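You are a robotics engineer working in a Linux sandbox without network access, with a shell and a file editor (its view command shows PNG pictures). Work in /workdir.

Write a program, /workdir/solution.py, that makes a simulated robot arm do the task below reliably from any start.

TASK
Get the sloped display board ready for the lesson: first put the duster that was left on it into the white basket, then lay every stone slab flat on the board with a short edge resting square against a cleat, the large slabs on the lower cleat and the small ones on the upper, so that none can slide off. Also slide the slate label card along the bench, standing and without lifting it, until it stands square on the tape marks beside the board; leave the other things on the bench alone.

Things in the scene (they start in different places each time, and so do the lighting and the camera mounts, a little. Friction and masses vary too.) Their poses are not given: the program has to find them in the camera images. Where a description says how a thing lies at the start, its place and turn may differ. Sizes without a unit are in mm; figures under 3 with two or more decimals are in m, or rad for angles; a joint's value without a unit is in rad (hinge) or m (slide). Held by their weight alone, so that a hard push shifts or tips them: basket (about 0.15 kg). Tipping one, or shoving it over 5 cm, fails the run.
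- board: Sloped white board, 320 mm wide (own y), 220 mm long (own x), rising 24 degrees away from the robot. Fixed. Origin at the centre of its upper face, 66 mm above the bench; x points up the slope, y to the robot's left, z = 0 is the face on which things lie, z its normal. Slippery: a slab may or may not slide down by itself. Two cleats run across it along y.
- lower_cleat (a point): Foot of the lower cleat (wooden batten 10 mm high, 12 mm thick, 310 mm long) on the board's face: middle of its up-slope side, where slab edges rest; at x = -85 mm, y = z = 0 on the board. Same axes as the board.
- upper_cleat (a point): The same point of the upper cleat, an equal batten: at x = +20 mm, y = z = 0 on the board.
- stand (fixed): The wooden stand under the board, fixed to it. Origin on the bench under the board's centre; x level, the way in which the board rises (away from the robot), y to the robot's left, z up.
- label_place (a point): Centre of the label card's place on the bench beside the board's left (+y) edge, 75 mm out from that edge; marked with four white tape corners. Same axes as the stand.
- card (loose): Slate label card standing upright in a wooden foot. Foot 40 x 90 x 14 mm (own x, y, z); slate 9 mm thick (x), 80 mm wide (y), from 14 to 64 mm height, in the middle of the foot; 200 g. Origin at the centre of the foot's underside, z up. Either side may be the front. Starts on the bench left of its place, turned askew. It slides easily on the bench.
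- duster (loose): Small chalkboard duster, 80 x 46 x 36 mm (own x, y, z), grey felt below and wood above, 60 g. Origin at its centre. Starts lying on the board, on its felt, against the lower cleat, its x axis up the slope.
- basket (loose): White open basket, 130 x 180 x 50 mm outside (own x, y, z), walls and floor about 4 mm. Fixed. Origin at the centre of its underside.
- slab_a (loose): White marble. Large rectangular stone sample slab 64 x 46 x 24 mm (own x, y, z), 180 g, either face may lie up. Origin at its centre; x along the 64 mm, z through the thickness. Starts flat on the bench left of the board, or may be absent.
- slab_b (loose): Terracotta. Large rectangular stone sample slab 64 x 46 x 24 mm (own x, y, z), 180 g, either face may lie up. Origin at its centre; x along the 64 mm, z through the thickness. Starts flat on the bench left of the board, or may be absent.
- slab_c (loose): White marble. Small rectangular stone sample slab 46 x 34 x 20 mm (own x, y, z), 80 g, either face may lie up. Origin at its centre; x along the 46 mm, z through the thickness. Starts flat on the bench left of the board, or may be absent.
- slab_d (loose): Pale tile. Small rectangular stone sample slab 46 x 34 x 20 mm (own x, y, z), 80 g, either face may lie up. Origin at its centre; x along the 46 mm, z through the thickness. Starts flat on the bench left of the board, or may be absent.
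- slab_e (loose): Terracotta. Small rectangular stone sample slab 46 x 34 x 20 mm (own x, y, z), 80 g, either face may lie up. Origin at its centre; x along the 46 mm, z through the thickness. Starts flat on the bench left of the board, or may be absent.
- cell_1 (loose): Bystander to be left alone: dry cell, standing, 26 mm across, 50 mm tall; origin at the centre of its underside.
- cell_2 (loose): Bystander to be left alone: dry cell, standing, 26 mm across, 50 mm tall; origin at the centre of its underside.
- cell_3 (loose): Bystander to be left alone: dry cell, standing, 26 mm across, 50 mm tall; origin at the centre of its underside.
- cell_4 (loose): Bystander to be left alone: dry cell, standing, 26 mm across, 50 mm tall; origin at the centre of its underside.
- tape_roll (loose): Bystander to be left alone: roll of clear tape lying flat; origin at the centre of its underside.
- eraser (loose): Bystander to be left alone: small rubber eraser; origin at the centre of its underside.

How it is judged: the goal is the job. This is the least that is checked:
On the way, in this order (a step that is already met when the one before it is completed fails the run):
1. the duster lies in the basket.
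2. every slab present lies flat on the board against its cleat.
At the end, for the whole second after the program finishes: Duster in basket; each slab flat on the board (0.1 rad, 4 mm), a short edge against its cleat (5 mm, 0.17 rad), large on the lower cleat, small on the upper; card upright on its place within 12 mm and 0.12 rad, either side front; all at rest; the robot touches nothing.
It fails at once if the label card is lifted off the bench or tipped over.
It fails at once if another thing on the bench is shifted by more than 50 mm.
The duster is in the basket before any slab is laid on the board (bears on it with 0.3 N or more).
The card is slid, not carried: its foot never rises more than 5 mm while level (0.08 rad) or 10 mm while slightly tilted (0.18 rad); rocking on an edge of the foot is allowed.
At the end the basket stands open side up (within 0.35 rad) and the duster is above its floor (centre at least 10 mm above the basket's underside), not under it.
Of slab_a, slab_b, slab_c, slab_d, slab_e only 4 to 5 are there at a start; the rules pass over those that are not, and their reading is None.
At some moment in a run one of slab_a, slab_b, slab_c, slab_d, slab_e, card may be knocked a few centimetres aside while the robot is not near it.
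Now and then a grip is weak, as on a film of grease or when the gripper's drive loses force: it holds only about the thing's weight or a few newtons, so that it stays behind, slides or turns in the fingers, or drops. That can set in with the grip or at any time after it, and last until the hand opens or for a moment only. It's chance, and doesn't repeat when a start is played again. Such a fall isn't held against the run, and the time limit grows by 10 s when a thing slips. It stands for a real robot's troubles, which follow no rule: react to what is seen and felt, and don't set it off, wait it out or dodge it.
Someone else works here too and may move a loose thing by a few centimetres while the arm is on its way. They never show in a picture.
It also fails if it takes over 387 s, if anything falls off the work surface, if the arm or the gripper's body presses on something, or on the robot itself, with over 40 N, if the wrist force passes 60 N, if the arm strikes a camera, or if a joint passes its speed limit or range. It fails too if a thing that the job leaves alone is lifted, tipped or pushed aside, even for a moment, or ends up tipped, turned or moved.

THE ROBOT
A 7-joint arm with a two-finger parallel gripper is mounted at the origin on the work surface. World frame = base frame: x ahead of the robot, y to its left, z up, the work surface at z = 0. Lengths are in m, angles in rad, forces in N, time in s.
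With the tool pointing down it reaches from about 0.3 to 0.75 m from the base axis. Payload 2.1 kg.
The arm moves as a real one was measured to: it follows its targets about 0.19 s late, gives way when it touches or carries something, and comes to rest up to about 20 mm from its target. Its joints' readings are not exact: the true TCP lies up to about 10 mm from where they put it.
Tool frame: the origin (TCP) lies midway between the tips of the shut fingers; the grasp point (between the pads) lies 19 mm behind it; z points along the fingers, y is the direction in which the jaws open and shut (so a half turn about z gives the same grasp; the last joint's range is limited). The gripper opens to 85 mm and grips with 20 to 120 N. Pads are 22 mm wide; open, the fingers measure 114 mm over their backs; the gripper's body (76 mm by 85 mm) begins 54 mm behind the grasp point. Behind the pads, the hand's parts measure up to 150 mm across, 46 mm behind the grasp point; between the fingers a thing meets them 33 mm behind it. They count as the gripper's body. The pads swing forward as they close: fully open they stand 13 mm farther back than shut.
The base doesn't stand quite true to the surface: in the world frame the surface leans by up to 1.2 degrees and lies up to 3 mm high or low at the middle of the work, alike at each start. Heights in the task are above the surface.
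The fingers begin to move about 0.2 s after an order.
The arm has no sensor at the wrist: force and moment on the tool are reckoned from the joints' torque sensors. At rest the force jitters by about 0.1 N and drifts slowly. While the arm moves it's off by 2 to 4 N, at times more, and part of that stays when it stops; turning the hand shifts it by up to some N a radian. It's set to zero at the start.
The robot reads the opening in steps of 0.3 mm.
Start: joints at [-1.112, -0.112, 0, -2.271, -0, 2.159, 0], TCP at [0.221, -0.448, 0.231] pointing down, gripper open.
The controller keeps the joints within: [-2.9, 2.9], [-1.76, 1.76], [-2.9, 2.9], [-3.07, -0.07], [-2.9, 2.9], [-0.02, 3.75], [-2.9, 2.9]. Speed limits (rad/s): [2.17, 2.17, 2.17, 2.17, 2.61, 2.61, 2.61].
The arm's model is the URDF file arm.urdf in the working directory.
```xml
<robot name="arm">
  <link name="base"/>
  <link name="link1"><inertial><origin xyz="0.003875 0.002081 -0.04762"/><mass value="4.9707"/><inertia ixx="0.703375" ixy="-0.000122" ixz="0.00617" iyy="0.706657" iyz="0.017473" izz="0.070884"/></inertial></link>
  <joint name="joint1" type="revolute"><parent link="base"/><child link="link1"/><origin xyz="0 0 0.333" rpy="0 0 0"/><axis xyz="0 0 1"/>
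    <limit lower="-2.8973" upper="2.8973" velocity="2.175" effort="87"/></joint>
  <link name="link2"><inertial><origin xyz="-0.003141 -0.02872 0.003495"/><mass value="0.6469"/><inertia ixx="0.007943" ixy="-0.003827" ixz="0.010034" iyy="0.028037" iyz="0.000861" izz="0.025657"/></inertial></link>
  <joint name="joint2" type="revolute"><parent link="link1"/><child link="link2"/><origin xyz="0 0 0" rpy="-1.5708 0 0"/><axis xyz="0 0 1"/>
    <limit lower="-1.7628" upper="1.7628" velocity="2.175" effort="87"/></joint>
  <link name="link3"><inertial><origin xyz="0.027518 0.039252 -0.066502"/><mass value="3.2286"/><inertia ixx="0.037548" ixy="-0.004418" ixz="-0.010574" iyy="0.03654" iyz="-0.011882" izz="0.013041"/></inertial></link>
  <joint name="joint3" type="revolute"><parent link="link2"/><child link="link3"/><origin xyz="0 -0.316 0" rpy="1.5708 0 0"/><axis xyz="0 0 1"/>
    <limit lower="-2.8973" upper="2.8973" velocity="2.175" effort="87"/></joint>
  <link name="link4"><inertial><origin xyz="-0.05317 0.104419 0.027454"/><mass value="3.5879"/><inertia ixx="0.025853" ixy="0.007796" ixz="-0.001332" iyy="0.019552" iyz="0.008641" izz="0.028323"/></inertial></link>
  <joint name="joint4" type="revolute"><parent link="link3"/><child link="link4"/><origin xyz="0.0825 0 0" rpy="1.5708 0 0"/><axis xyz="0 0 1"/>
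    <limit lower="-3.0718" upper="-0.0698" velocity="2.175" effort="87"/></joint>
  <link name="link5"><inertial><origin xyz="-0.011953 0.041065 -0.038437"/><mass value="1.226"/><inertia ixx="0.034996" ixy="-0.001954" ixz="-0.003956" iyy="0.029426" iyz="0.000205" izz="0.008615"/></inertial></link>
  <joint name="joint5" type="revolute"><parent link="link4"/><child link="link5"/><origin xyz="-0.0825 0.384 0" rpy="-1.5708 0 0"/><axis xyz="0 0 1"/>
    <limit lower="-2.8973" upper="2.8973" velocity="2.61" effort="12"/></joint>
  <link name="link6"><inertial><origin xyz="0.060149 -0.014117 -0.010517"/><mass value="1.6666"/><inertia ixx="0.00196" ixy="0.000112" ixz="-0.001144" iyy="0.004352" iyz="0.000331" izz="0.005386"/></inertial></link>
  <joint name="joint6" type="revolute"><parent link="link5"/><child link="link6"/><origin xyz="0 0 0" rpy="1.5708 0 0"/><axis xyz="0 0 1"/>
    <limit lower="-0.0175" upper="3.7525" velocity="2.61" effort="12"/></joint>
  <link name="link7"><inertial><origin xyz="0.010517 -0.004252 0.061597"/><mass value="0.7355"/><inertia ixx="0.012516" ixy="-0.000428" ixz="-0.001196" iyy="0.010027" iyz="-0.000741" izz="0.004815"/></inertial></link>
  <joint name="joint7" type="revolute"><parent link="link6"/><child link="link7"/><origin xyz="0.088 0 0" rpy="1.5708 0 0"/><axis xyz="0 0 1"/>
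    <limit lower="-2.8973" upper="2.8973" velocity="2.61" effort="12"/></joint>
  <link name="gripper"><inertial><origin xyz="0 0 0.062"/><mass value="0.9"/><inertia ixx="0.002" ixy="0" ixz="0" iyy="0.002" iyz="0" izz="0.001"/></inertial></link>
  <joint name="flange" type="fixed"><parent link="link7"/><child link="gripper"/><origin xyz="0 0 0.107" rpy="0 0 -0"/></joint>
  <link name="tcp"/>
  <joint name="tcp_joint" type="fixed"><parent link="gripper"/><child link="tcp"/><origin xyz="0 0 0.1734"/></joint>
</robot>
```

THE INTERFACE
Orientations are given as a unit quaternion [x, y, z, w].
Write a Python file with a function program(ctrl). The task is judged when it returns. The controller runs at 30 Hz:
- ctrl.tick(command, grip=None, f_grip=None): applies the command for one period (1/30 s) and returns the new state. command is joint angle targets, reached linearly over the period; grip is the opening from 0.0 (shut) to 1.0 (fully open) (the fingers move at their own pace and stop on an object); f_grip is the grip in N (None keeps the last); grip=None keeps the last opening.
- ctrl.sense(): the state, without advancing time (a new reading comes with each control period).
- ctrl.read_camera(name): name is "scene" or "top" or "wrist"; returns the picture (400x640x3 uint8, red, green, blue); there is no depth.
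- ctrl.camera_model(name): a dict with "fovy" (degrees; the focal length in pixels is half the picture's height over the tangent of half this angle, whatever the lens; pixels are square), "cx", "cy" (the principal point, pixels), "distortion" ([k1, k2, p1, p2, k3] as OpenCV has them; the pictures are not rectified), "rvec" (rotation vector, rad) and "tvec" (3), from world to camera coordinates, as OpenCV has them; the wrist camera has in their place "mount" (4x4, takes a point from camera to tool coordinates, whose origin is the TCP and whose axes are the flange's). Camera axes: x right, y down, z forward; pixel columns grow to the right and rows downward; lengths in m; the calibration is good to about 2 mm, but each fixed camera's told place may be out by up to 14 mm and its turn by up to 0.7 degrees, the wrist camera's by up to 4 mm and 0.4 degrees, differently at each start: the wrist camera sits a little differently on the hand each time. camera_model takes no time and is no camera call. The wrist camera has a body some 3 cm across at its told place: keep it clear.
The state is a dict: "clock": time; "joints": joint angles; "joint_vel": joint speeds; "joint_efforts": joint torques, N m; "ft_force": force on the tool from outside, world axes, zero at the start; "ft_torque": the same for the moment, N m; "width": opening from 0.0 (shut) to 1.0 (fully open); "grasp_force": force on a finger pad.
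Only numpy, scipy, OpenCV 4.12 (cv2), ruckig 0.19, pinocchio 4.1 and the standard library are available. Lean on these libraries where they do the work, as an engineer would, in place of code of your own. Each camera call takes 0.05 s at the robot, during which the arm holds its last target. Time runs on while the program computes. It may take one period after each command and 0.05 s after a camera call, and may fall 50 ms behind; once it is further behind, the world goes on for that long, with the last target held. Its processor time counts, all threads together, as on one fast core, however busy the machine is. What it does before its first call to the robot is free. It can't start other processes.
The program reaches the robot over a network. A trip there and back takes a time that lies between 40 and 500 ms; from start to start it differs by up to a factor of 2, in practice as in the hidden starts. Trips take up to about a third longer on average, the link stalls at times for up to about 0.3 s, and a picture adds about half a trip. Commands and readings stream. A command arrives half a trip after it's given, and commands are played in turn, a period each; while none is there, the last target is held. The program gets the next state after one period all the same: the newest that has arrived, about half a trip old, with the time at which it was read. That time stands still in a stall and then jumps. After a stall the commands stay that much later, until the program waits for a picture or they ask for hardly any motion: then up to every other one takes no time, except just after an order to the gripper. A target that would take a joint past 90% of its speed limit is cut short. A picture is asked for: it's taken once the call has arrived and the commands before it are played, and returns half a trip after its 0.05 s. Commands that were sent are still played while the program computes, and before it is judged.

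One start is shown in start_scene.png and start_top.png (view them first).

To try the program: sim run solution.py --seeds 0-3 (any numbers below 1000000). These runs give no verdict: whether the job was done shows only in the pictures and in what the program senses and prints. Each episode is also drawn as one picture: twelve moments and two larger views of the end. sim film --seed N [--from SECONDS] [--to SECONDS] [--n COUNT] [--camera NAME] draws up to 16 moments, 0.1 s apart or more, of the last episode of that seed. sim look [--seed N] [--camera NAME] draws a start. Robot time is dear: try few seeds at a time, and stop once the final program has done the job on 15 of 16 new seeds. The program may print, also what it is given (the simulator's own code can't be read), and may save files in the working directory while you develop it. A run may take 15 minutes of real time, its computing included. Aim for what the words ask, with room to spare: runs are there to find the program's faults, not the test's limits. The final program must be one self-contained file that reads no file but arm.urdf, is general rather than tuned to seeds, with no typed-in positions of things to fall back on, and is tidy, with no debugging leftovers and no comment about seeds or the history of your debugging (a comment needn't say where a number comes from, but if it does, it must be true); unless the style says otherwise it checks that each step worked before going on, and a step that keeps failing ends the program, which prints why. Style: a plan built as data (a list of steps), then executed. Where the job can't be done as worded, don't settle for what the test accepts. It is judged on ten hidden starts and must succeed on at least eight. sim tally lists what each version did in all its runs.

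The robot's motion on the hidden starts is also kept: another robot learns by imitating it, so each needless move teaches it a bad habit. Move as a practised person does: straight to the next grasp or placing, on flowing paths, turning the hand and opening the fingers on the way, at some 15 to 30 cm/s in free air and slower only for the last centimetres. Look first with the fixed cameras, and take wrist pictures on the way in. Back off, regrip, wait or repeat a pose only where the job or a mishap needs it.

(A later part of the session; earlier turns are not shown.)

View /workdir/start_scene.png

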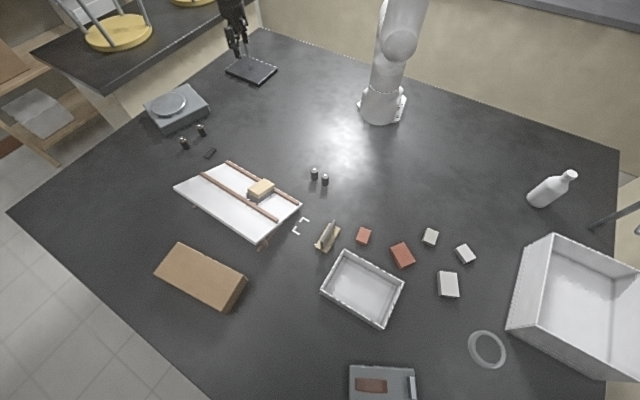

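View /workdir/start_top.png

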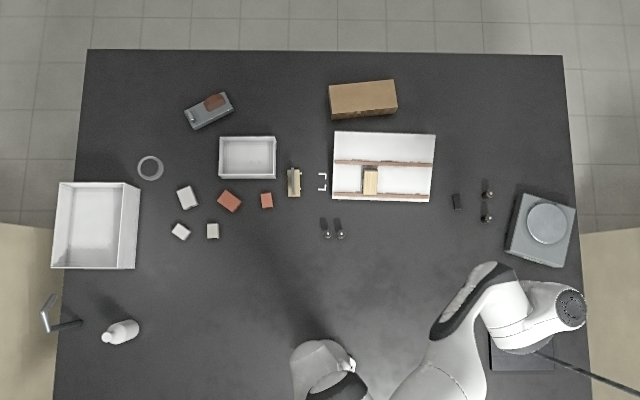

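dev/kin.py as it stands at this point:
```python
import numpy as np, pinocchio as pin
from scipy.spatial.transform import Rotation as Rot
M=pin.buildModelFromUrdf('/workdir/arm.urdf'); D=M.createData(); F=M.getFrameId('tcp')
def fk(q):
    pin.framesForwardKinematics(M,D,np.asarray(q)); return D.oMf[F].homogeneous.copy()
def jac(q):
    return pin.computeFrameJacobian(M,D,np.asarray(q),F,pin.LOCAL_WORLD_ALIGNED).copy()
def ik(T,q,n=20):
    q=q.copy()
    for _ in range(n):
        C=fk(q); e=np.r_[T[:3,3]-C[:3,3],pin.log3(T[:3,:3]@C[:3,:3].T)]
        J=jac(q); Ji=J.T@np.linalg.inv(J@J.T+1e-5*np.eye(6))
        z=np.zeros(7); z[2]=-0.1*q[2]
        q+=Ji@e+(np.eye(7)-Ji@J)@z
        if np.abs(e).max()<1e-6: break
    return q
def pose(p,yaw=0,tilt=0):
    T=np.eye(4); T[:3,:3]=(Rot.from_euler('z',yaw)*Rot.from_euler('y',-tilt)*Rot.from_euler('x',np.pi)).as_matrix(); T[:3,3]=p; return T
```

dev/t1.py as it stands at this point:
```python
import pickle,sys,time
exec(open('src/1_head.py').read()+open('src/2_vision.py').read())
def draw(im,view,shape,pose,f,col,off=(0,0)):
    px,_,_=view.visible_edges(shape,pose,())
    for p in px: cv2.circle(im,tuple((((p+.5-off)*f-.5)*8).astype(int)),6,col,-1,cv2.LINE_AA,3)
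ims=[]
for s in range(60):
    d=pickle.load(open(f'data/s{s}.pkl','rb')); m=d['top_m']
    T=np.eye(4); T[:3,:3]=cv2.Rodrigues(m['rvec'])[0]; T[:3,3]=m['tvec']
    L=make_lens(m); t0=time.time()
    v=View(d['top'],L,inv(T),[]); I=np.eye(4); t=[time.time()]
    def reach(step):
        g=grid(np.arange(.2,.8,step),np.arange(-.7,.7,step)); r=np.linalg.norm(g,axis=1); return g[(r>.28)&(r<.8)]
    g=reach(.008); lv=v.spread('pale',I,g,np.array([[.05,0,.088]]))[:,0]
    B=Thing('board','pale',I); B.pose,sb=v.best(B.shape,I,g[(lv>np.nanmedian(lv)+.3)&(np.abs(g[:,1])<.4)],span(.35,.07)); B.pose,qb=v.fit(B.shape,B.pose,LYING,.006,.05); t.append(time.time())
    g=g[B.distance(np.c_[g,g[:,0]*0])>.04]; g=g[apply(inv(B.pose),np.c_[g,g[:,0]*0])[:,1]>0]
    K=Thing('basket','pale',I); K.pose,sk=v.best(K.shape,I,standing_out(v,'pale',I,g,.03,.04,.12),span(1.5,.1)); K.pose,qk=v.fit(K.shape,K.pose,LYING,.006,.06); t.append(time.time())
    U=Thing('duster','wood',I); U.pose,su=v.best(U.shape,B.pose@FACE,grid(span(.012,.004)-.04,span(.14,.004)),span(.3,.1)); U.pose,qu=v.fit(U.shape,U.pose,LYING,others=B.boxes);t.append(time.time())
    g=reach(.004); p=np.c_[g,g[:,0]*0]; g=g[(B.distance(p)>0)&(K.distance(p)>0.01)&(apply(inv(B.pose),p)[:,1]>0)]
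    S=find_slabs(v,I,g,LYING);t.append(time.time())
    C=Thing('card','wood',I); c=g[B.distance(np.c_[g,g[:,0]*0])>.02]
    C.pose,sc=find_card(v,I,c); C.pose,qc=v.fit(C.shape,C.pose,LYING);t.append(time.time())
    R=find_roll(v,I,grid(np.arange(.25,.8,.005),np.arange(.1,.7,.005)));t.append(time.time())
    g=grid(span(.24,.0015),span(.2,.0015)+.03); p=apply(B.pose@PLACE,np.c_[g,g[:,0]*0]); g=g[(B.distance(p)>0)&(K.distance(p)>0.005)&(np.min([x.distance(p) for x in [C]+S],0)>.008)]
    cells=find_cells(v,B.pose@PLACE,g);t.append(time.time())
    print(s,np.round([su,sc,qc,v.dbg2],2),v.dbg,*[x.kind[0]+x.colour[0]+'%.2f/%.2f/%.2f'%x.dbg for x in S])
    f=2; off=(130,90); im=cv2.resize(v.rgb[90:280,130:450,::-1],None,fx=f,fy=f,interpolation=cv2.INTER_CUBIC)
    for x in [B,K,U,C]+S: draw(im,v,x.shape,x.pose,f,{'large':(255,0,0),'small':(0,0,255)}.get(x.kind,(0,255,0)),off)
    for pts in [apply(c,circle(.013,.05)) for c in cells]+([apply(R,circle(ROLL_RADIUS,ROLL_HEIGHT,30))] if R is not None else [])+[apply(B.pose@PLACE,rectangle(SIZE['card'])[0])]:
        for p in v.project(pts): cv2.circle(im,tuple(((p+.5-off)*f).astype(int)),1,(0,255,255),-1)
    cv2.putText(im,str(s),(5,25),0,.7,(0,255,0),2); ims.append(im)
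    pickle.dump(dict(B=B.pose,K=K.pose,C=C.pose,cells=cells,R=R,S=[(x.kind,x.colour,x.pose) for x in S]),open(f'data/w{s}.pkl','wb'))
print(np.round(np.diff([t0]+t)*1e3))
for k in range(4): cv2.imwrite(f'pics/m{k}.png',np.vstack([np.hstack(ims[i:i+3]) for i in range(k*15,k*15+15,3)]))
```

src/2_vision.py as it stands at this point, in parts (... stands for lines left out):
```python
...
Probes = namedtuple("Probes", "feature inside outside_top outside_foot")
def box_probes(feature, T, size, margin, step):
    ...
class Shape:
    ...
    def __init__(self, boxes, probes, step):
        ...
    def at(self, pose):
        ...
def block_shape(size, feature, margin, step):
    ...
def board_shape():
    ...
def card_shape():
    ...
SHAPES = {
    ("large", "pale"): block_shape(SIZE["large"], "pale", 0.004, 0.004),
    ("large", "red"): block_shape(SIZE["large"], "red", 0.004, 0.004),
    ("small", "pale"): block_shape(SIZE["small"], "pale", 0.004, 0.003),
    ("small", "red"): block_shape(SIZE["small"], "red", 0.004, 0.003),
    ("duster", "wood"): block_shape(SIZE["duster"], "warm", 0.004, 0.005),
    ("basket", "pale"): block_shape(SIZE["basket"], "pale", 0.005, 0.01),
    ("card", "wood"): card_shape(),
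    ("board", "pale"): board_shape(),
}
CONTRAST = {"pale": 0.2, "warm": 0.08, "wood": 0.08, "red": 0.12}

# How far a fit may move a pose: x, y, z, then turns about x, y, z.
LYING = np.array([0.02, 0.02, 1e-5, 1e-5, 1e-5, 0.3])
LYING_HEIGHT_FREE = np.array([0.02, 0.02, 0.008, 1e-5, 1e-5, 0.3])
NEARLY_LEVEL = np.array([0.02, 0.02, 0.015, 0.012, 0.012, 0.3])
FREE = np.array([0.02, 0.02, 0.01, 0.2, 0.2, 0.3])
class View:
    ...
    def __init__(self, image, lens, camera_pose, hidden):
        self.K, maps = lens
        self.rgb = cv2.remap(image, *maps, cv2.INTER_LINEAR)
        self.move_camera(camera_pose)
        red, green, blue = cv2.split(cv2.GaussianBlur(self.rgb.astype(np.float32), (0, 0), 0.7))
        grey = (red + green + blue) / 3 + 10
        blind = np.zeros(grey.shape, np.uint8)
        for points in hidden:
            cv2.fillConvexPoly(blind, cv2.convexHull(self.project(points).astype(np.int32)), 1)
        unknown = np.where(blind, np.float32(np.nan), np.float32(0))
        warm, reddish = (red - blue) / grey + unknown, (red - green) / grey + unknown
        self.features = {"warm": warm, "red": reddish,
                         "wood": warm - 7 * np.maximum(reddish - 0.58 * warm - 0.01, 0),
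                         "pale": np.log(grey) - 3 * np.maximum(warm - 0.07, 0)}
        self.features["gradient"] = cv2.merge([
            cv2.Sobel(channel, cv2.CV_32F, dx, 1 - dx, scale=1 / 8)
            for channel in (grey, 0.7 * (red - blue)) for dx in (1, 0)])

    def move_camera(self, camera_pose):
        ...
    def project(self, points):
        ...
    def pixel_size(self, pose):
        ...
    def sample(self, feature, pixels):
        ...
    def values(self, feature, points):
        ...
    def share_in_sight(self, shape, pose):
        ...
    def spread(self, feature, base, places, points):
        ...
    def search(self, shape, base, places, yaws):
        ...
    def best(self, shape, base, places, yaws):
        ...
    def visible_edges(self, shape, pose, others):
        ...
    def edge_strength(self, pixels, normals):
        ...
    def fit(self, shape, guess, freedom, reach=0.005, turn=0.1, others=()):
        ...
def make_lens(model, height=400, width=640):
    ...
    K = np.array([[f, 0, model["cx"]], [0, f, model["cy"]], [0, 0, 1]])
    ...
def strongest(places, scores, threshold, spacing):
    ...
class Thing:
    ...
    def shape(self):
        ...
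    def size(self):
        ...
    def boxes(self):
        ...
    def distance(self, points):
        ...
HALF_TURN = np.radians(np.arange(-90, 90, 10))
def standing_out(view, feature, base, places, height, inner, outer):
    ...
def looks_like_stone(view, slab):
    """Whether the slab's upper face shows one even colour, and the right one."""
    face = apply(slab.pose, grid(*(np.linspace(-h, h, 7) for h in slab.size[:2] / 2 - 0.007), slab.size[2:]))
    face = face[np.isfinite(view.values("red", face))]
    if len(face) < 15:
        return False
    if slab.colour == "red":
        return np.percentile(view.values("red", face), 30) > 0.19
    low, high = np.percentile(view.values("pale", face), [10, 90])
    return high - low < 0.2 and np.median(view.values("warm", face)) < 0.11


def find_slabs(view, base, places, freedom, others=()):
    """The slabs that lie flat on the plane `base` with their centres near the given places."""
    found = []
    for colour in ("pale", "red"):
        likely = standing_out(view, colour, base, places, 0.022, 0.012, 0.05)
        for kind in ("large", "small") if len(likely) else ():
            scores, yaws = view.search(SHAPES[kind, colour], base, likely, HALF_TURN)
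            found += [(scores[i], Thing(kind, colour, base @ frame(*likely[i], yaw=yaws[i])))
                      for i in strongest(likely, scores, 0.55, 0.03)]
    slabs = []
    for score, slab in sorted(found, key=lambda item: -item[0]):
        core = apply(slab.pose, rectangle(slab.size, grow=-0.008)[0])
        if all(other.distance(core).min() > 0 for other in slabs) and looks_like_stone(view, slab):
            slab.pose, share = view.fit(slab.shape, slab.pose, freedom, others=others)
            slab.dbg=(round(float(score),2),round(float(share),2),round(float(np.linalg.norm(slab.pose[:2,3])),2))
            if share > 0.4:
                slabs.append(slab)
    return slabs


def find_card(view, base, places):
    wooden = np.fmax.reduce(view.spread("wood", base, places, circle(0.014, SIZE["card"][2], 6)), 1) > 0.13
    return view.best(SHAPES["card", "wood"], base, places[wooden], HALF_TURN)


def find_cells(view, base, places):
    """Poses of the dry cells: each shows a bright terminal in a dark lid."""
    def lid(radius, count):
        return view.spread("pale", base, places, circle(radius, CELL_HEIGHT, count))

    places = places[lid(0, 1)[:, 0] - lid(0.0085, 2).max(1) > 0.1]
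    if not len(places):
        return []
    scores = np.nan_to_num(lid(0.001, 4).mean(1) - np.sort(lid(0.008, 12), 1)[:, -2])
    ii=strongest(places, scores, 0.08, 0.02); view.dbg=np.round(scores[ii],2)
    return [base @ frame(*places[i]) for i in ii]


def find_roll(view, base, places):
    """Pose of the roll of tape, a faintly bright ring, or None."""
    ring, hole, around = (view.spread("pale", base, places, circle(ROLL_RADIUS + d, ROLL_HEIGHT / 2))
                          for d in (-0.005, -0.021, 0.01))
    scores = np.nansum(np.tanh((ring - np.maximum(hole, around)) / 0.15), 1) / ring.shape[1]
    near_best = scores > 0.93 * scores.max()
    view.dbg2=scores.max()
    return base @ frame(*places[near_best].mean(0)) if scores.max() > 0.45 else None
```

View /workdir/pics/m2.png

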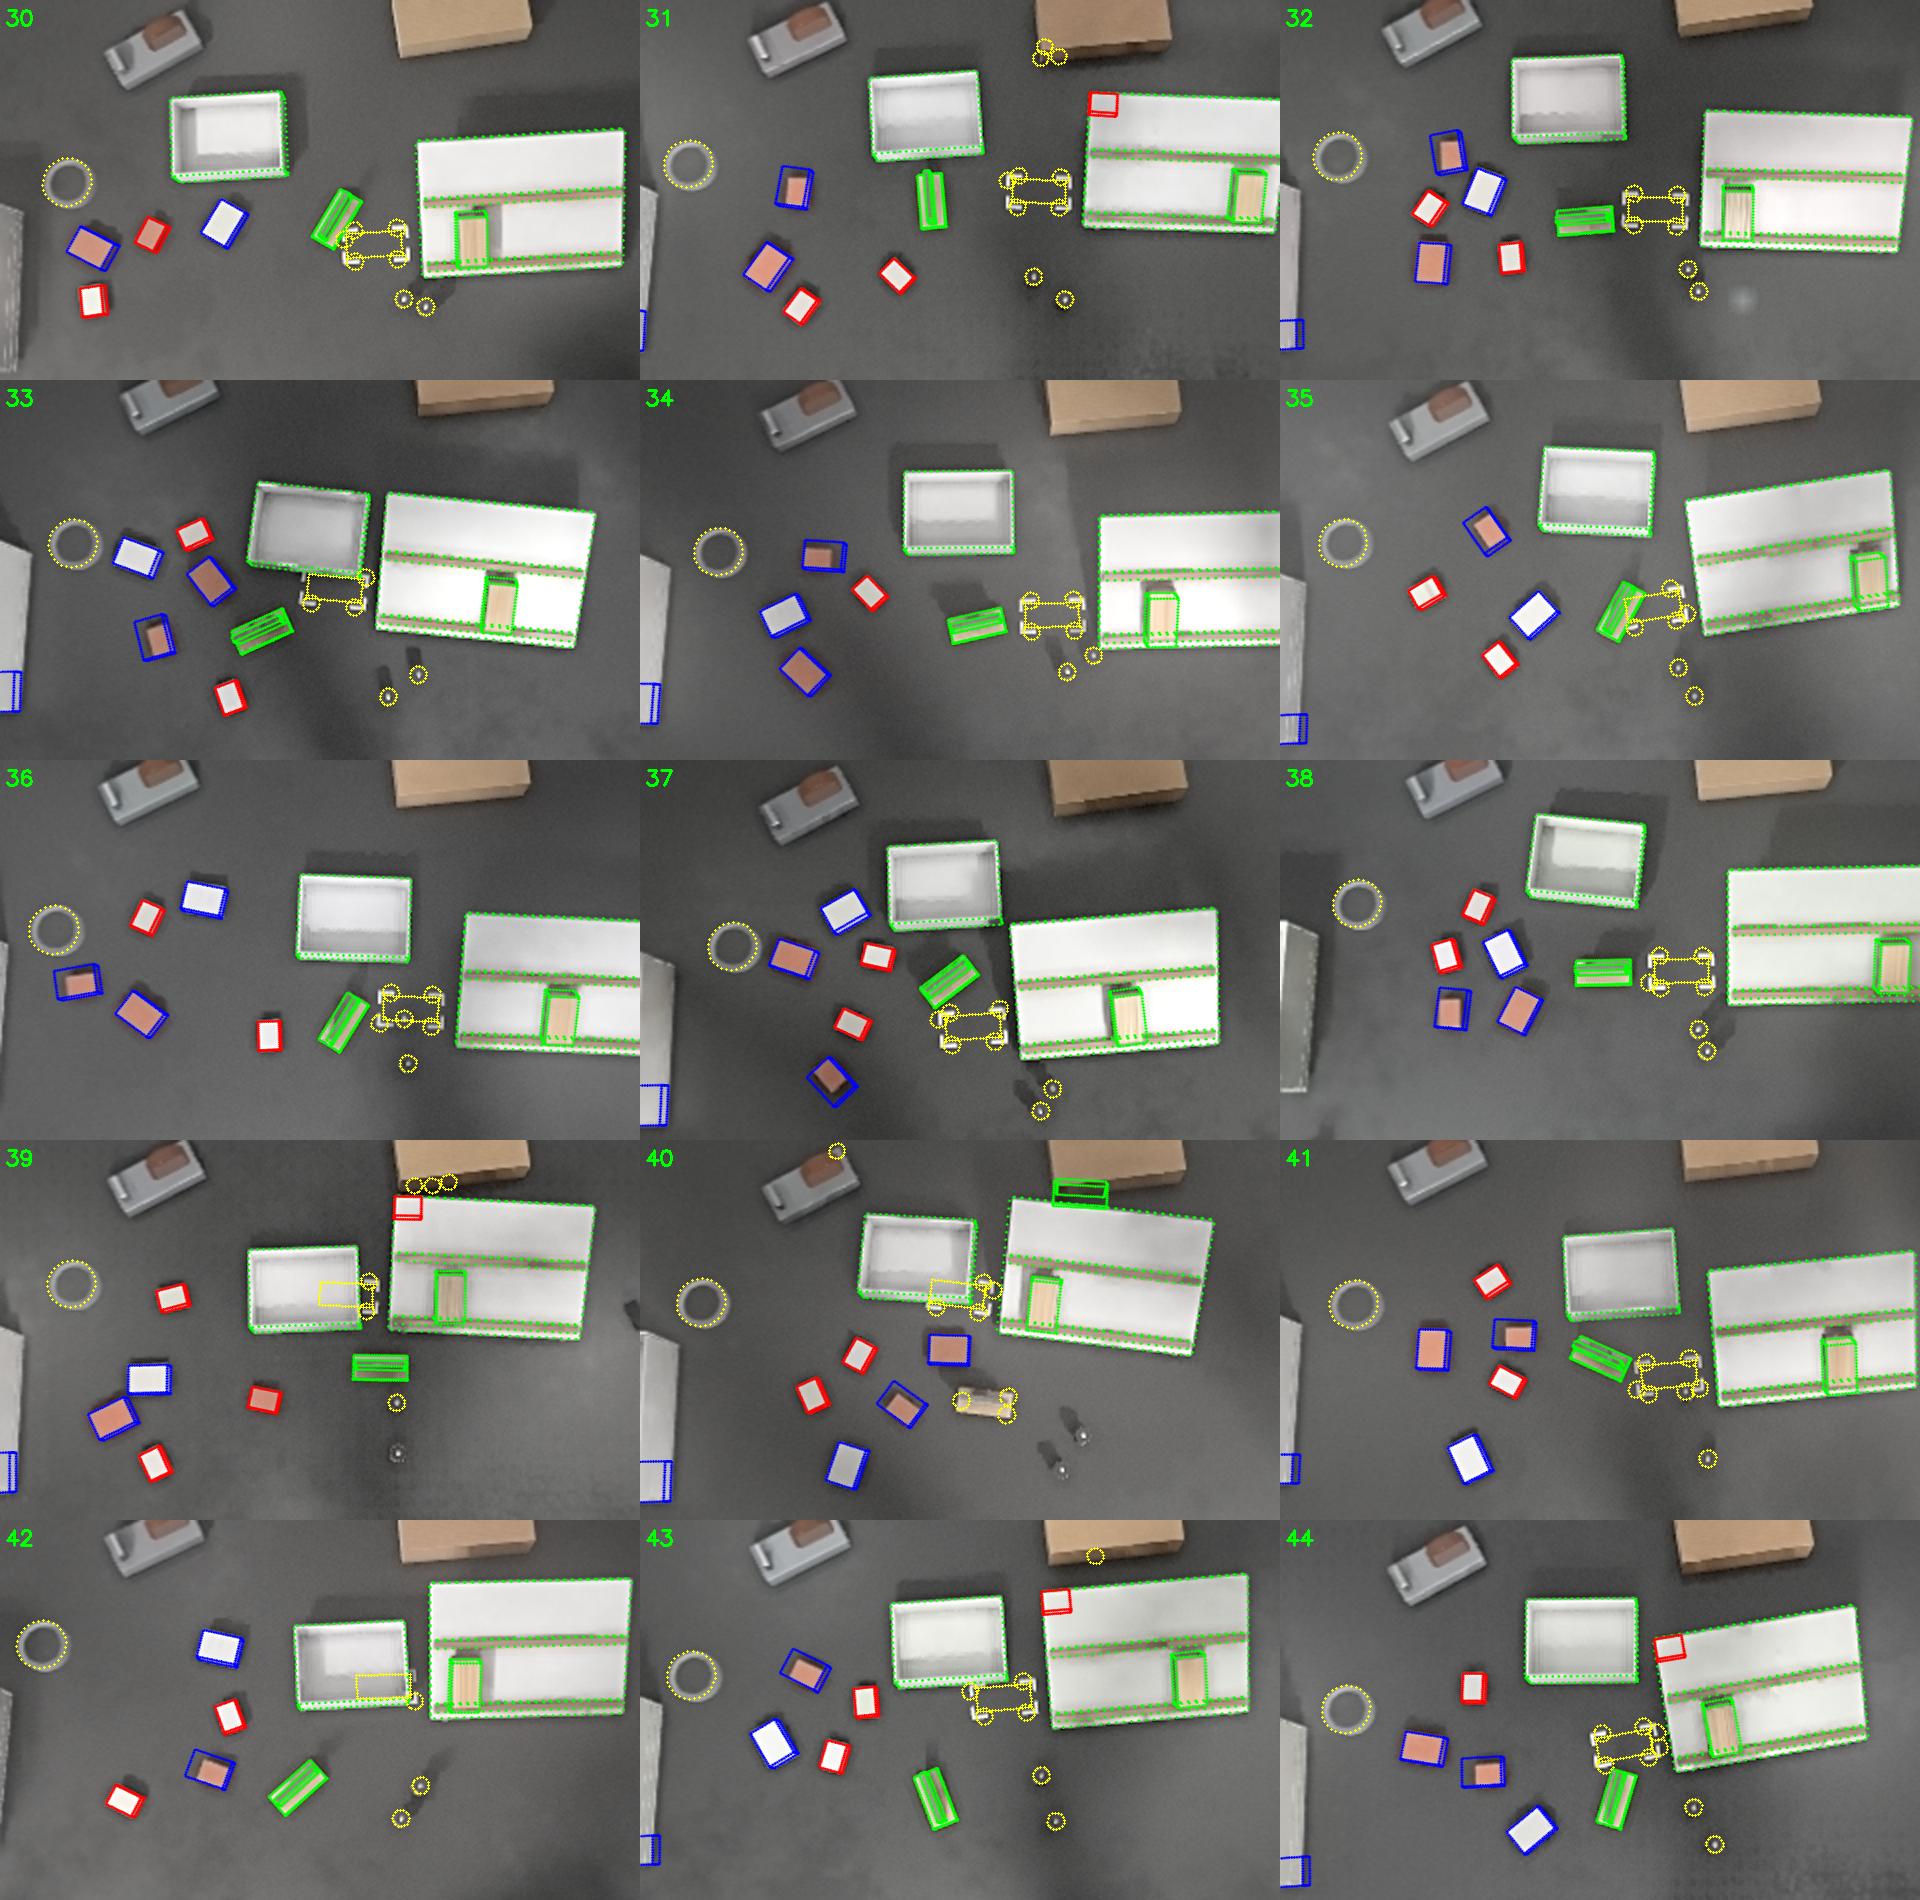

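```bash
cd /workdir; python3 - <<'E'
p='src/2_vision.py'; s=open(p).read()
a=s.index('        self.features = {"warm"'); b=s.index('        self.features["gradient"]')
s=s[:a]+'''        light = np.log(grey) + unknown
        too_red = np.maximum(reddish - 0.58 * warm - 0.01, 0)
        # Colour is blurred in the pictures, so brightness carries the outlines.
        self.features = {"light": light, "warm": warm, "reddish": reddish,
                         "pale": light - 3 * np.maximum(warm - 0.07, 0),
                         "red": light + 2.5 * reddish,
                         "wood": light + 3 * warm - 20 * too_red}
'''+s[b:]
s=s.replace('''CONTRAST = {"pale": 0.2, "warm": 0.08, "wood": 0.08, "red": 0.12}''','''CONTRAST = {"pale": 0.2, "warm": 0.08, "wood": 0.3, "red": 0.4}''')
s=s.replace('view.values("red", face)','view.values("reddish", face)')
s=s.replace('''        likely = standing_out(view, colour, base, places, 0.022, 0.012, 0.05)
''','''        likely = standing_out(view, colour, base, places, 0.022, 0.012, 0.05)
        reddish = view.spread("reddish", base, likely, np.array([[0, 0, 0.022]]))[:, 0]
        likely = likely[reddish > 0.17 if colour == "red" else reddish < 0.1]
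''')
s=s.replace('''view.spread("wood", base, places, circle(0.014, SIZE["card"][2], 6)), 1) > 0.13''','''view.spread("warm", base, places, circle(0.014, SIZE["card"][2], 6)), 1) > 0.13''')
s=s.replace('''view.spread("pale", base, places, circle(radius, CELL_HEIGHT, count))''','''view.spread("light", base, places, circle(radius, CELL_HEIGHT, count))''')
s=s.replace("np.sort(lid(0.008, 12), 1)[:, -2])","lid(0.0075, 14).max(1))")
s=s.replace("if share > 0.4:","if score + share > 1.3:")
s=s.replace("ROLL_HEIGHT / 2))","ROLL_HEIGHT * 0.7))")
s=s.replace("0.93 * scores.max()","0.97 * scores.max()")
open(p,'w').write(s)
p='dev/t1.py'; s=open(p).read()
s=s.replace("    g=reach(.004)","    v=View(d['top'],L,inv(T),[apply(T_,grid(*np.outer(sz/2+.002,[-1,1]))) for T_,sz in B.boxes[:1]+K.boxes])\n    g=reach(.004)")
s=s.replace("    f=2;","    v=View(d['top'],L,inv(T),[]); f=2;")
open(p,'w').write(s)
E
OMP_NUM_THREADS=1 python3 dev/t1.py 2>&1 | cut -c1-200
```

```text
0 [0.84 0.97 0.86 0.98] [0.46] sp1.00/0.89/0.62 sp1.00/0.85/0.59 lp1.00/0.90/0.71 sr0.96/0.98/0.52 lr0.96/0.85/0.71 lp0.71/0.69/0.72
1 [0.91 0.98 0.67 0.97] [0.43 0.36 0.12] sp1.00/0.98/0.65 lp1.00/0.85/0.71 sp1.00/0.80/0.65 sr0.95/0.84/0.61 lr0.95/0.83/0.44
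2 [0.87 0.98 0.8  0.99] [0.48 0.45 0.09 0.08] sp1.00/0.98/0.66 lp1.00/0.86/0.69 sp1.00/0.99/0.56 sr0.97/1.00/0.51 lp0.74/0.61/0.73
3 [0.77 0.98 0.97 0.99] [0.48 0.38] sp1.00/1.00/0.51 sp1.00/0.94/0.67 lp1.00/0.96/0.51 sr0.96/0.94/0.60 lr0.96/0.92/0.68 lp0.75/0.60/0.71
4 [0.9  0.97 0.82 0.99] [0.42 0.11 0.11 0.09] lp1.00/0.91/0.59 sp1.00/0.82/0.66 sp1.00/0.89/0.66 sr0.96/1.00/0.49 lr0.96/0.96/0.61 lp0.75/0.66/0.71
5 [0.89 0.97 0.8  1.  ] [0.34 0.13 0.11] lp1.00/0.84/0.66 sp1.00/0.98/0.57 sp1.00/1.00/0.52 lr0.97/1.00/0.64 sr0.97/1.00/0.46
6 [0.81 0.96 0.99 0.98] [0.4  0.34 0.12 0.09] lp1.00/0.87/0.59 sp1.00/0.96/0.53 sp1.00/0.89/0.71 sr0.96/0.92/0.63 lp0.73/0.70/0.70
7 [0.87 0.97 0.83 0.99] [0.44] sp1.00/1.00/0.43 sp1.00/0.97/0.50 lp1.00/0.98/0.56 sr0.97/0.99/0.66 lr0.97/0.80/0.66 lp0.73/0.71/0.71
8 [0.81 0.98 0.86 0.99] [0.43 0.39 0.08] sp1.00/1.00/0.46 sp1.00/0.98/0.56 sr0.97/0.99/0.55 lr0.96/0.91/0.64 lp0.69/0.65/0.71
9 [0.81 0.97 0.8  0.99] [0.47 0.42] sp1.00/1.00/0.56 sp1.00/0.85/0.70 lp1.00/0.88/0.61 sr0.96/0.89/0.71 lr0.95/0.86/0.71
10 [0.9  0.97 0.95 0.98] [0.4  0.36 0.12 0.11 0.08] lp1.00/1.00/0.47 sp1.00/1.00/0.53 sp1.00/0.97/0.66 sr0.96/0.78/0.65 lp0.73/0.64/0.72
11 [0.88 0.98 0.82 0.97] [0.5  0.46 0.11 0.1 ] sp1.00/1.00/0.52 lp1.00/0.91/0.46 sp1.00/1.00/0.60 lr0.96/1.00/0.52
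12 [0.9  0.97 0.71 1.  ] [0.5  0.42 0.13 0.09] sp1.00/0.99/0.61 lp1.00/0.95/0.52 sp1.00/1.00/0.59 sr0.97/0.97/0.72
13 [0.9  0.92 0.81 0.99] [0.45 0.42 0.08] sp1.00/1.00/0.48 sp1.00/0.98/0.67 lp1.00/0.96/0.59 sr0.95/0.88/0.68 lr0.95/0.91/0.74 lp0.73/0.66/0.74
14 [0.92 0.97 0.79 0.99] [0.47 0.43 0.11] sp1.00/0.93/0.72 sp1.00/0.97/0.51 sr0.96/0.82/0.65 lr0.96/0.89/0.58
15 [0.86 0.94 0.82 0.98] [] sp1.00/0.89/0.62 lp1.00/0.87/0.70 sp1.00/1.00/0.60 sr0.95/0.84/0.67 lr0.94/0.84/0.47
16 [0.93 0.98 0.8  0.99] [0.5  0.42 0.11] sp1.00/1.00/0.54 sp1.00/0.81/0.70 lr0.97/0.78/0.66 sr0.94/0.92/0.43
17 [0.79 0.98 0.95 0.97] [0.36 0.28] lp1.00/0.91/0.52 sp1.00/0.94/0.65 sp1.00/0.96/0.69 sr0.95/0.99/0.62 lr0.95/0.78/0.71 lp0.77/0.59/0.73
18 [0.77 0.98 0.7  1.  ] [0.13] sp1.00/0.97/0.60 sp1.00/1.00/0.52 lp1.00/0.83/0.68 lr0.97/0.84/0.54 sr0.97/0.96/0.68
19 [0.87 0.98 0.97 0.99] [0.4  0.38 0.1 ] lp1.00/1.00/0.59 sp1.00/0.99/0.45 sr0.96/0.92/0.72 lr0.95/1.00/0.56 lp0.75/0.64/0.73
20 [0.86 0.97 0.82 0.99] [0.55 0.49 0.09 0.08] sp1.00/1.00/0.50 lp1.00/0.84/0.64 sp1.00/0.88/0.69 lr0.96/0.99/0.55 sr0.96/1.00/0.45 lp0.76/0.67/0.71
21 [0.85 0.96 0.77 0.95] [0.43 0.38] sp1.00/0.92/0.63 sp1.00/0.90/0.73 lp1.00/0.79/0.70 sr0.96/1.00/0.52 lr0.96/0.98/0.55 lp0.76/0.65/0.74
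22 [0.84 0.95 0.78 1.  ] [0.47 0.45 0.11] sp1.00/1.00/0.51 sp1.00/1.00/0.42 lp1.00/0.85/0.68 lr0.97/0.86/0.57 sr0.97/0.92/0.62 lp0.74/0.68/0.71
23 [0.81 0.96 0.94 0.99] [0.5  0.48 0.12] sp1.00/0.88/0.69 lp1.00/0.90/0.71 sr0.96/1.00/0.54 lr0.96/0.82/0.53 lp0.75/0.63/0.72
24 [0.84 0.95 0.89 0.99] [0.44 0.1 ] sp1.00/1.00/0.47 lp1.00/0.94/0.70 sp1.00/0.96/0.57 lr0.97/0.92/0.55 lp0.77/0.61/0.73
25 [0.88 0.9  0.73 0.98] [0.33 0.29 0.1 ] sp1.00/0.94/0.69 sp1.00/0.82/0.59 lp1.00/0.80/0.55 lr0.95/0.79/0.64 sr0.94/0.89/0.50
26 [0.9  0.97 0.86 0.99] [0.42 0.37 0.14 0.11] lp1.00/1.00/0.50 sp1.00/1.00/0.42 sp1.00/0.99/0.59 lr0.95/0.93/0.55
27 [0.83 0.97 0.95 0.98] [] lp1.00/0.95/0.60 sp1.00/0.96/0.71 sp1.00/0.93/0.70 lr0.96/0.87/0.64 sr0.95/0.91/0.63 lp0.79/0.60/0.71
28 [0.78 0.98 0.92 0.98] [0.48 0.41 0.1  0.09] lp1.00/0.90/0.65 sp1.00/0.85/0.70 sp1.00/1.00/0.50 sr0.97/0.99/0.57 lr0.96/0.94/0.66 lp0.75/0.60/0.73
29 [0.91 0.96 0.88 1.  ] [0.49 0.47 0.09 0.08] lp1.00/0.91/0.60 sp1.00/0.86/0.66 lr0.98/0.94/0.56 sr0.97/1.00/0.47 lp0.71/0.70/0.70
30 [0.88 0.97 0.87 0.99] [0.49 0.46 0.13] lp1.00/0.82/0.57 sp1.00/0.83/0.62 lr0.95/0.98/0.68 sr0.95/1.00/0.63
31 [0.93 0.97 0.88 0.97] [0.49 0.47 0.09] sp1.00/1.00/0.49 sp1.00/0.94/0.53 sr0.96/0.93/0.69 lr0.96/0.85/0.62 lp0.78/0.67/0.73
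32 [0.77 0.93 0.86 0.97] [0.46 0.45 0.11 0.1 ] lp1.00/0.85/0.63 sp1.00/0.99/0.52 sp1.00/0.85/0.67 sr0.96/0.96/0.71 lr0.95/0.80/0.59 lp0.77/0.69/0.74
33 [0.9  0.95 0.88 0.98] [0.52 0.41 0.13] lp1.00/0.86/0.70 sp1.00/0.98/0.42 sp1.00/0.88/0.68 sr0.96/0.82/0.57 lr0.96/0.96/0.60 lp0.78/0.59/0.72
34 [0.83 0.92 0.81 0.99] [0.38 0.29 0.08] lp1.00/0.96/0.62 sp1.00/0.96/0.57 lr0.95/0.89/0.52 sr0.95/0.91/0.67 lp0.75/0.60/0.71
35 [0.86 0.94 0.84 0.93] [0.4  0.37] lp1.00/0.94/0.54 sp1.00/0.99/0.51 sp1.00/0.88/0.67 sr0.95/0.92/0.70 lp0.74/0.69/0.72
36 [0.9  0.96 0.88 0.98] [0.46 0.4  0.12 0.09] lp1.00/0.93/0.69 sp1.00/0.96/0.71 sp1.00/1.00/0.44 lr0.95/0.97/0.58 sr0.95/0.89/0.68 lp0.76/0.71/0.72
37 [0.76 0.95 0.66 0.99] [0.44 0.39] sp1.00/0.98/0.63 lp1.00/0.84/0.72 sp1.00/1.00/0.55 sr0.97/0.94/0.51 lr0.96/0.89/0.70 lp0.77/0.62/0.73
38 [0.86 0.97 0.68 0.99] [0.42 0.41] lp1.00/0.93/0.62 sp1.00/0.89/0.71 sp1.00/0.94/0.67 sr0.95/0.90/0.59 lr0.95/0.82/0.52
39 [0.84 0.98 0.8  0.97] [0.52] sp1.00/0.99/0.51 lp1.00/1.00/0.62 sp1.00/0.94/0.71 lr0.97/0.85/0.61 sr0.96/0.98/0.48 lp0.75/0.61/0.71
40 [0.87 0.93 0.73 1.  ] [0.12] sp1.00/0.94/0.58 sp1.00/1.00/0.59 lp1.00/0.85/0.45 lr0.95/0.92/0.53 sr0.94/1.00/0.47 lp0.73/0.59/0.70
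41 [0.88 0.89 0.82 0.97] [0.42 0.39 0.09] lp1.00/0.94/0.46 sp1.00/1.00/0.52 sp1.00/0.86/0.68 lr0.96/0.80/0.64 sr0.96/1.00/0.58 lp0.75/0.68/0.72
42 [0.89 0.96 0.86 0.99] [0.36 0.28 0.08] lp1.00/0.91/0.70 sp1.00/1.00/0.58 sp1.00/1.00/0.57 sr0.94/0.97/0.51
43 [0.91 0.98 0.87 0.99] [0.47 0.42 0.11 0.1 ] lp1.00/0.90/0.65 sp1.00/0.99/0.62 sp1.00/1.00/0.57 sr0.96/0.92/0.71 lp0.75/0.70/0.72
44 [0.89 0.98 0.84 0.96] [0.5  0.45 0.1 ] sp1.00/0.98/0.70 lp1.00/1.00/0.45 lr0.97/0.91/0.66 sr0.96/0.95/0.56 lp0.72/0.68/0.72
45 [0.85 0.97 0.82 1.  ] [0.41 0.4  0.09] sp1.00/0.96/0.72 lp1.00/0.82/0.69 sp1.00/0.85/0.60 sr0.96/0.94/0.52 lp0.72/0.65/0.71
46 [0.92 0.98 0.99 1.  ] [0.44 0.37] sp1.00/0.97/0.52 lp1.00/0.86/0.65 sp1.00/0.99/0.59 lr0.97/0.80/0.67 lp0.78/0.65/0.71
47 [0.85 0.95 0.89 0.98] [0.44 0.38 0.11 0.1 ] sp1.00/1.00/0.45 lp1.00/0.84/0.66 lr0.97/0.88/0.60 sr0.96/0.89/0.71 lp0.73/0.65/0.74
48 [0.76 0.94 0.72 0.99] [0.56 0.5  0.09] sp1.00/0.90/0.64 lp1.00/0.85/0.72 sp1.00/1.00/0.51 lr0.96/0.97/0.59 lp0.69/0.69/0.71
49 [0.86 0.97 0.9  0.91] [0.46 0.39 0.1 ] sp1.00/0.93/0.61 lp1.00/0.90/0.52 sr0.96/0.95/0.44 lr0.96/0.76/0.66
50 [0.91 0.97 0.93 1.  ] [0.49] sp1.00/0.97/0.50 lp1.00/0.80/0.69 lr0.97/1.00/0.45 sr0.97/0.97/0.53 lp0.70/0.68/0.69
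51 [0.82 0.96 0.89 0.99] [0.42 0.29 0.11] sp1.00/0.93/0.72 lp1.00/1.00/0.50 sp1.00/1.00/0.47 lr0.96/0.88/0.59 sr0.96/0.86/0.66 lp0.76/0.60/0.74
52 [0.84 0.98 0.88 1.  ] [0.19 0.13] sp1.00/0.98/0.57 sp1.00/0.95/0.64 lp1.00/0.98/0.49 lr0.96/0.84/0.59 lp0.72/0.62/0.71
53 [0.86 0.97 0.88 0.98] [0.52 0.51 0.08] sp1.00/0.99/0.66 sp1.00/0.85/0.67 sr0.96/1.00/0.43 lr0.96/0.89/0.59
54 [0.81 0.97 0.78 0.99] [0.48 0.43 0.08] sp1.00/0.98/0.69 lp1.00/0.98/0.61 sp1.00/0.93/0.62 sr0.96/0.81/0.72 lr0.95/0.96/0.49 lp0.71/0.65/0.71
55 [0.9  0.96 0.75 0.99] [0.4  0.29] sp1.00/0.95/0.50 sp1.00/1.00/0.53 lp1.00/0.86/0.60 sr0.96/0.96/0.57 lr0.96/0.85/0.70
56 [0.88 0.97 0.79 0.99] [0.52 0.43 0.1 ] sp1.00/1.00/0.46 lp1.00/0.89/0.72 sp1.00/1.00/0.54 lr0.96/0.91/0.72
57 [0.88 0.95 0.93 0.99] [0.44 0.37 0.09 0.09] sp1.00/1.00/0.47 lp1.00/0.89/0.67 lr0.97/1.00/0.44 sr0.96/0.96/0.71 lp0.76/0.69/0.71
58 [0.88 0.95 0.73 0.98] [0.45 0.44] sp1.00/0.97/0.65 lp1.00/0.83/0.70 sp1.00/0.85/0.57 lr0.96/0.87/0.61 sr0.96/0.99/0.54
59 [0.9  0.96 0.83 0.98] [0.46 0.4 ] sp1.00/0.93/0.59 sp1.00/0.85/0.71 lp1.00/0.84/0.59 sr0.97/1.00/0.48 lp0.76/0.69/0.71
[ 5. 70. 17.  9. 55. 47. 16. 23.]
```

```bash
cd /workdir; sed -i 's/score + share > 1.3:/score + share > 1.55:/; s/strongest(places, scores, 0.08, 0.02)/strongest(places, scores, 0.18, 0.02)/' src/2_vision.py; OMP_NUM_THREADS=1 python3 dev/t1.py >/dev/null; cat > dev/t3.py <<'E'
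import pickle,sys,time
exec(open('src/1_head.py').read()+open('src/2_vision.py').read())
np.set_printoptions(precision=1,suppress=True,linewidth=160)
for s in range(60):
    w=pickle.load(open(f'data/w{s}.pkl','rb')); P=w['B']@PLACE; K=Thing('basket','pale',w['K']); B=Thing('board','pale',w['B'])
    foot=apply(P,np.vstack([rectangle(SIZE['card'])[0],rectangle(SIZE['card'],grow=-.01)[0]])); out=''
    if K.distance(foot).min()<.004:
        bo=apply(w['B'],rectangle([.205,.32])[0])
        for mx in (0,.2,.35,.5):
            mv=grid(span(.08,.002),span(.08,.002),span(mx,.05)); pts=np.vstack([foot,bo[bo[:,1]>w['B'][1,3]+.1]]); p=apply(inv(K.pose),pts)[None,:,:2]-mv[:,None,:2]
            c,sn=np.cos(mv[:,2:]),np.sin(mv[:,2:]); dd=box_distance(c*p[...,0]+sn*p[...,1],-sn*p[...,0]+c*p[...,1],.065,.09).min(1)
            n=np.where(dd>.003,np.linalg.norm(mv[:,:2],axis=1),9); out+=' basket(%.2f) %s'%(mx,mv[n.argmin()]*[1e3,1e3,57])
    for c in w['cells']:
        d=Thing('card','wood',P).distance(c[:3,3])-.013
        if d<.008: out+=' cell %.0f at %s'%(d*1e3,apply(inv(P),c[:3,3])[:2]*1e3)
    S=[Thing(*x) for x in w['S']]; fixed=[apply(w['C'],rectangle(SIZE['card'])[0]),apply(w['K'],rectangle(SIZE['basket'])[0]),apply(w['R'],circle(.04,0,40))]
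    cl=[]
    while S:
        def clear(t):
            p=apply(inv(t.pose),np.vstack(fixed+[apply(o.pose,rectangle(o.size,step=.002)[0]) for o in S if o is not t]))
            return box_distance(p[:,0],np.abs(p[:,1])-t.size[1]/2-.007-.007,.011,.007).min()
        t=max(S,key=clear); cl.append(clear(t)); S.remove(t)
    if min(cl)<.008: out+=' slab clear %.0f'%(min(cl)*1e3)
    if out: print(s,out)
sys.path.insert(0,'dev'); import kin
np.set_printoptions(precision=2)
for x,y in ((.38,-.42),(.38,0),(.5,-.1),(.6,-.3),(.72,-.2),(.72,0.05)):
  for yaw in (-.15,.15):
    q=kin.ik(kin.pose([x,y,.05],yaw,.42),np.array([0,0.2,0,-2.2,0,2.6,0]),200); print(x,y,q,np.linalg.svd(kin.jac(q))[1][-1])
E
python3 dev/t3.py
```

```text
3  basket(0.00) [ 0. 36.  0.] basket(0.20) [  8.   32.  -11.4] basket(0.35) [30.  8. 20.] basket(0.50) [22.  10.  28.5]
7  basket(0.00) [78.  0.  0.] basket(0.20) [78.  0.  0.] basket(0.35) [76.  16.  14.2] basket(0.50) [68.  36.  28.5]
8  cell 6 at [-39. -27.]
9  slab clear 6
15  basket(0.00) [64.  0.  0.] basket(0.20) [56.  14.  11.4] basket(0.35) [48. 24. 20.] basket(0.50) [40.  30.  28.5]
18  basket(0.00) [-36.   0.   0.] basket(0.20) [-20.    4.  -11.4] basket(0.35) [-18.   6. -20.] basket(0.50) [-16.   10.  -28.5]
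20  cell -17 at [-16.5 -33. ]
23  basket(0.00) [36.  0.  0.] basket(0.20) [36.   0.  -2.9] basket(0.35) [36.   0.  -2.9] basket(0.50) [36.   0.  -2.9]
27  basket(0.00) [34.  0.  0.] basket(0.20) [34.  0.  0.] basket(0.35) [34.  0.  0.] basket(0.50) [34.  0.  0.]
33  basket(0.00) [2. 0. 0.] basket(0.20) [0.  0.  2.9] basket(0.35) [0.  0.  2.9] basket(0.50) [0.  0.  2.9]
36  cell -12 at [-21.  12.]
39  basket(0.00) [ 0. 74.  0.] basket(0.20) [10.  70.  -5.7] basket(0.35) [10.  70.  -5.7] basket(0.50) [10.  70.  -5.7]
40  basket(0.00) [42.  0.  0.] basket(0.20) [36.  10.  11.4] basket(0.35) [34. 10. 20.] basket(0.50) [28.  20.  28.5]
41  cell 1 at [-34.5 -24. ]
42  basket(0.00) [58.  0.  0.] basket(0.20) [54.  10.  11.4] basket(0.35) [52. 16. 20.] basket(0.50) [52. 16. 20.]
46  basket(0.00) [26.  0.  0.] basket(0.20) [18.   6.  11.4] basket(0.35) [16.  6. 20.] basket(0.50) [14.   8.  25.7]
49  cell 5 at [-37.5 -21. ]
52  cell 3 at [-36.  27.]
56  basket(0.00) [ 0. 14.  0.] basket(0.20) [ 2.   2.  11.4] basket(0.35) [ 0.   0.  14.2] basket(0.50) [  0.    0.  -28.5]
58  cell -6 at [-27.  30.]
0.38 -0.42 [ 6.03 -5.91 -0.59 -2.31 -5.01  2.67 -1.79] 0.13936245699738792
0.38 -0.42 [-83.95  13.64   1.24  22.88  -1.13  77.91  43.51] 0.20219510780639197
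0.38 0 [-0.02  0.01  0.2  -3.07  0.39  3.5  -0.06] 0.07661824081337293
0.38 0 [ 0.02  0.01 -0.2  -3.07 -0.39  3.5   0.06] 0.07661964691368983
0.5 -0.1 [-0.19  0.22 -0.13 -2.67 -0.54  3.33  0.39] 0.054290912125887325
0.5 -0.1 [-7.33  0.31  6.89 -2.61 -0.82  3.24  0.18] 0.0440066938343557
0.6 -0.3 [-0.52  0.5   0.08 -2.11  0.56  2.99 -0.84] 0.1407979340988672
0.6 -0.3 [-0.52  0.51  0.05 -2.03  0.73  2.81 -1.3 ] 0.15918901833250595
0.72 -0.2 [-0.3   0.66  0.03 -1.84  0.15  2.92 -0.26] 0.17487194660439254
0.72 -0.2 [-0.34  0.67  0.06 -1.79  0.45  2.81 -0.84] 0.16201572469977216
0.72 0.05 [ 0.17  0.61 -0.11 -1.94 -0.2   2.95  0.44] 0.17527300783561353
0.72 0.05 [ 0.01  0.61  0.06 -1.96  0.03  2.98 -0.13] 0.18692244601652921
```

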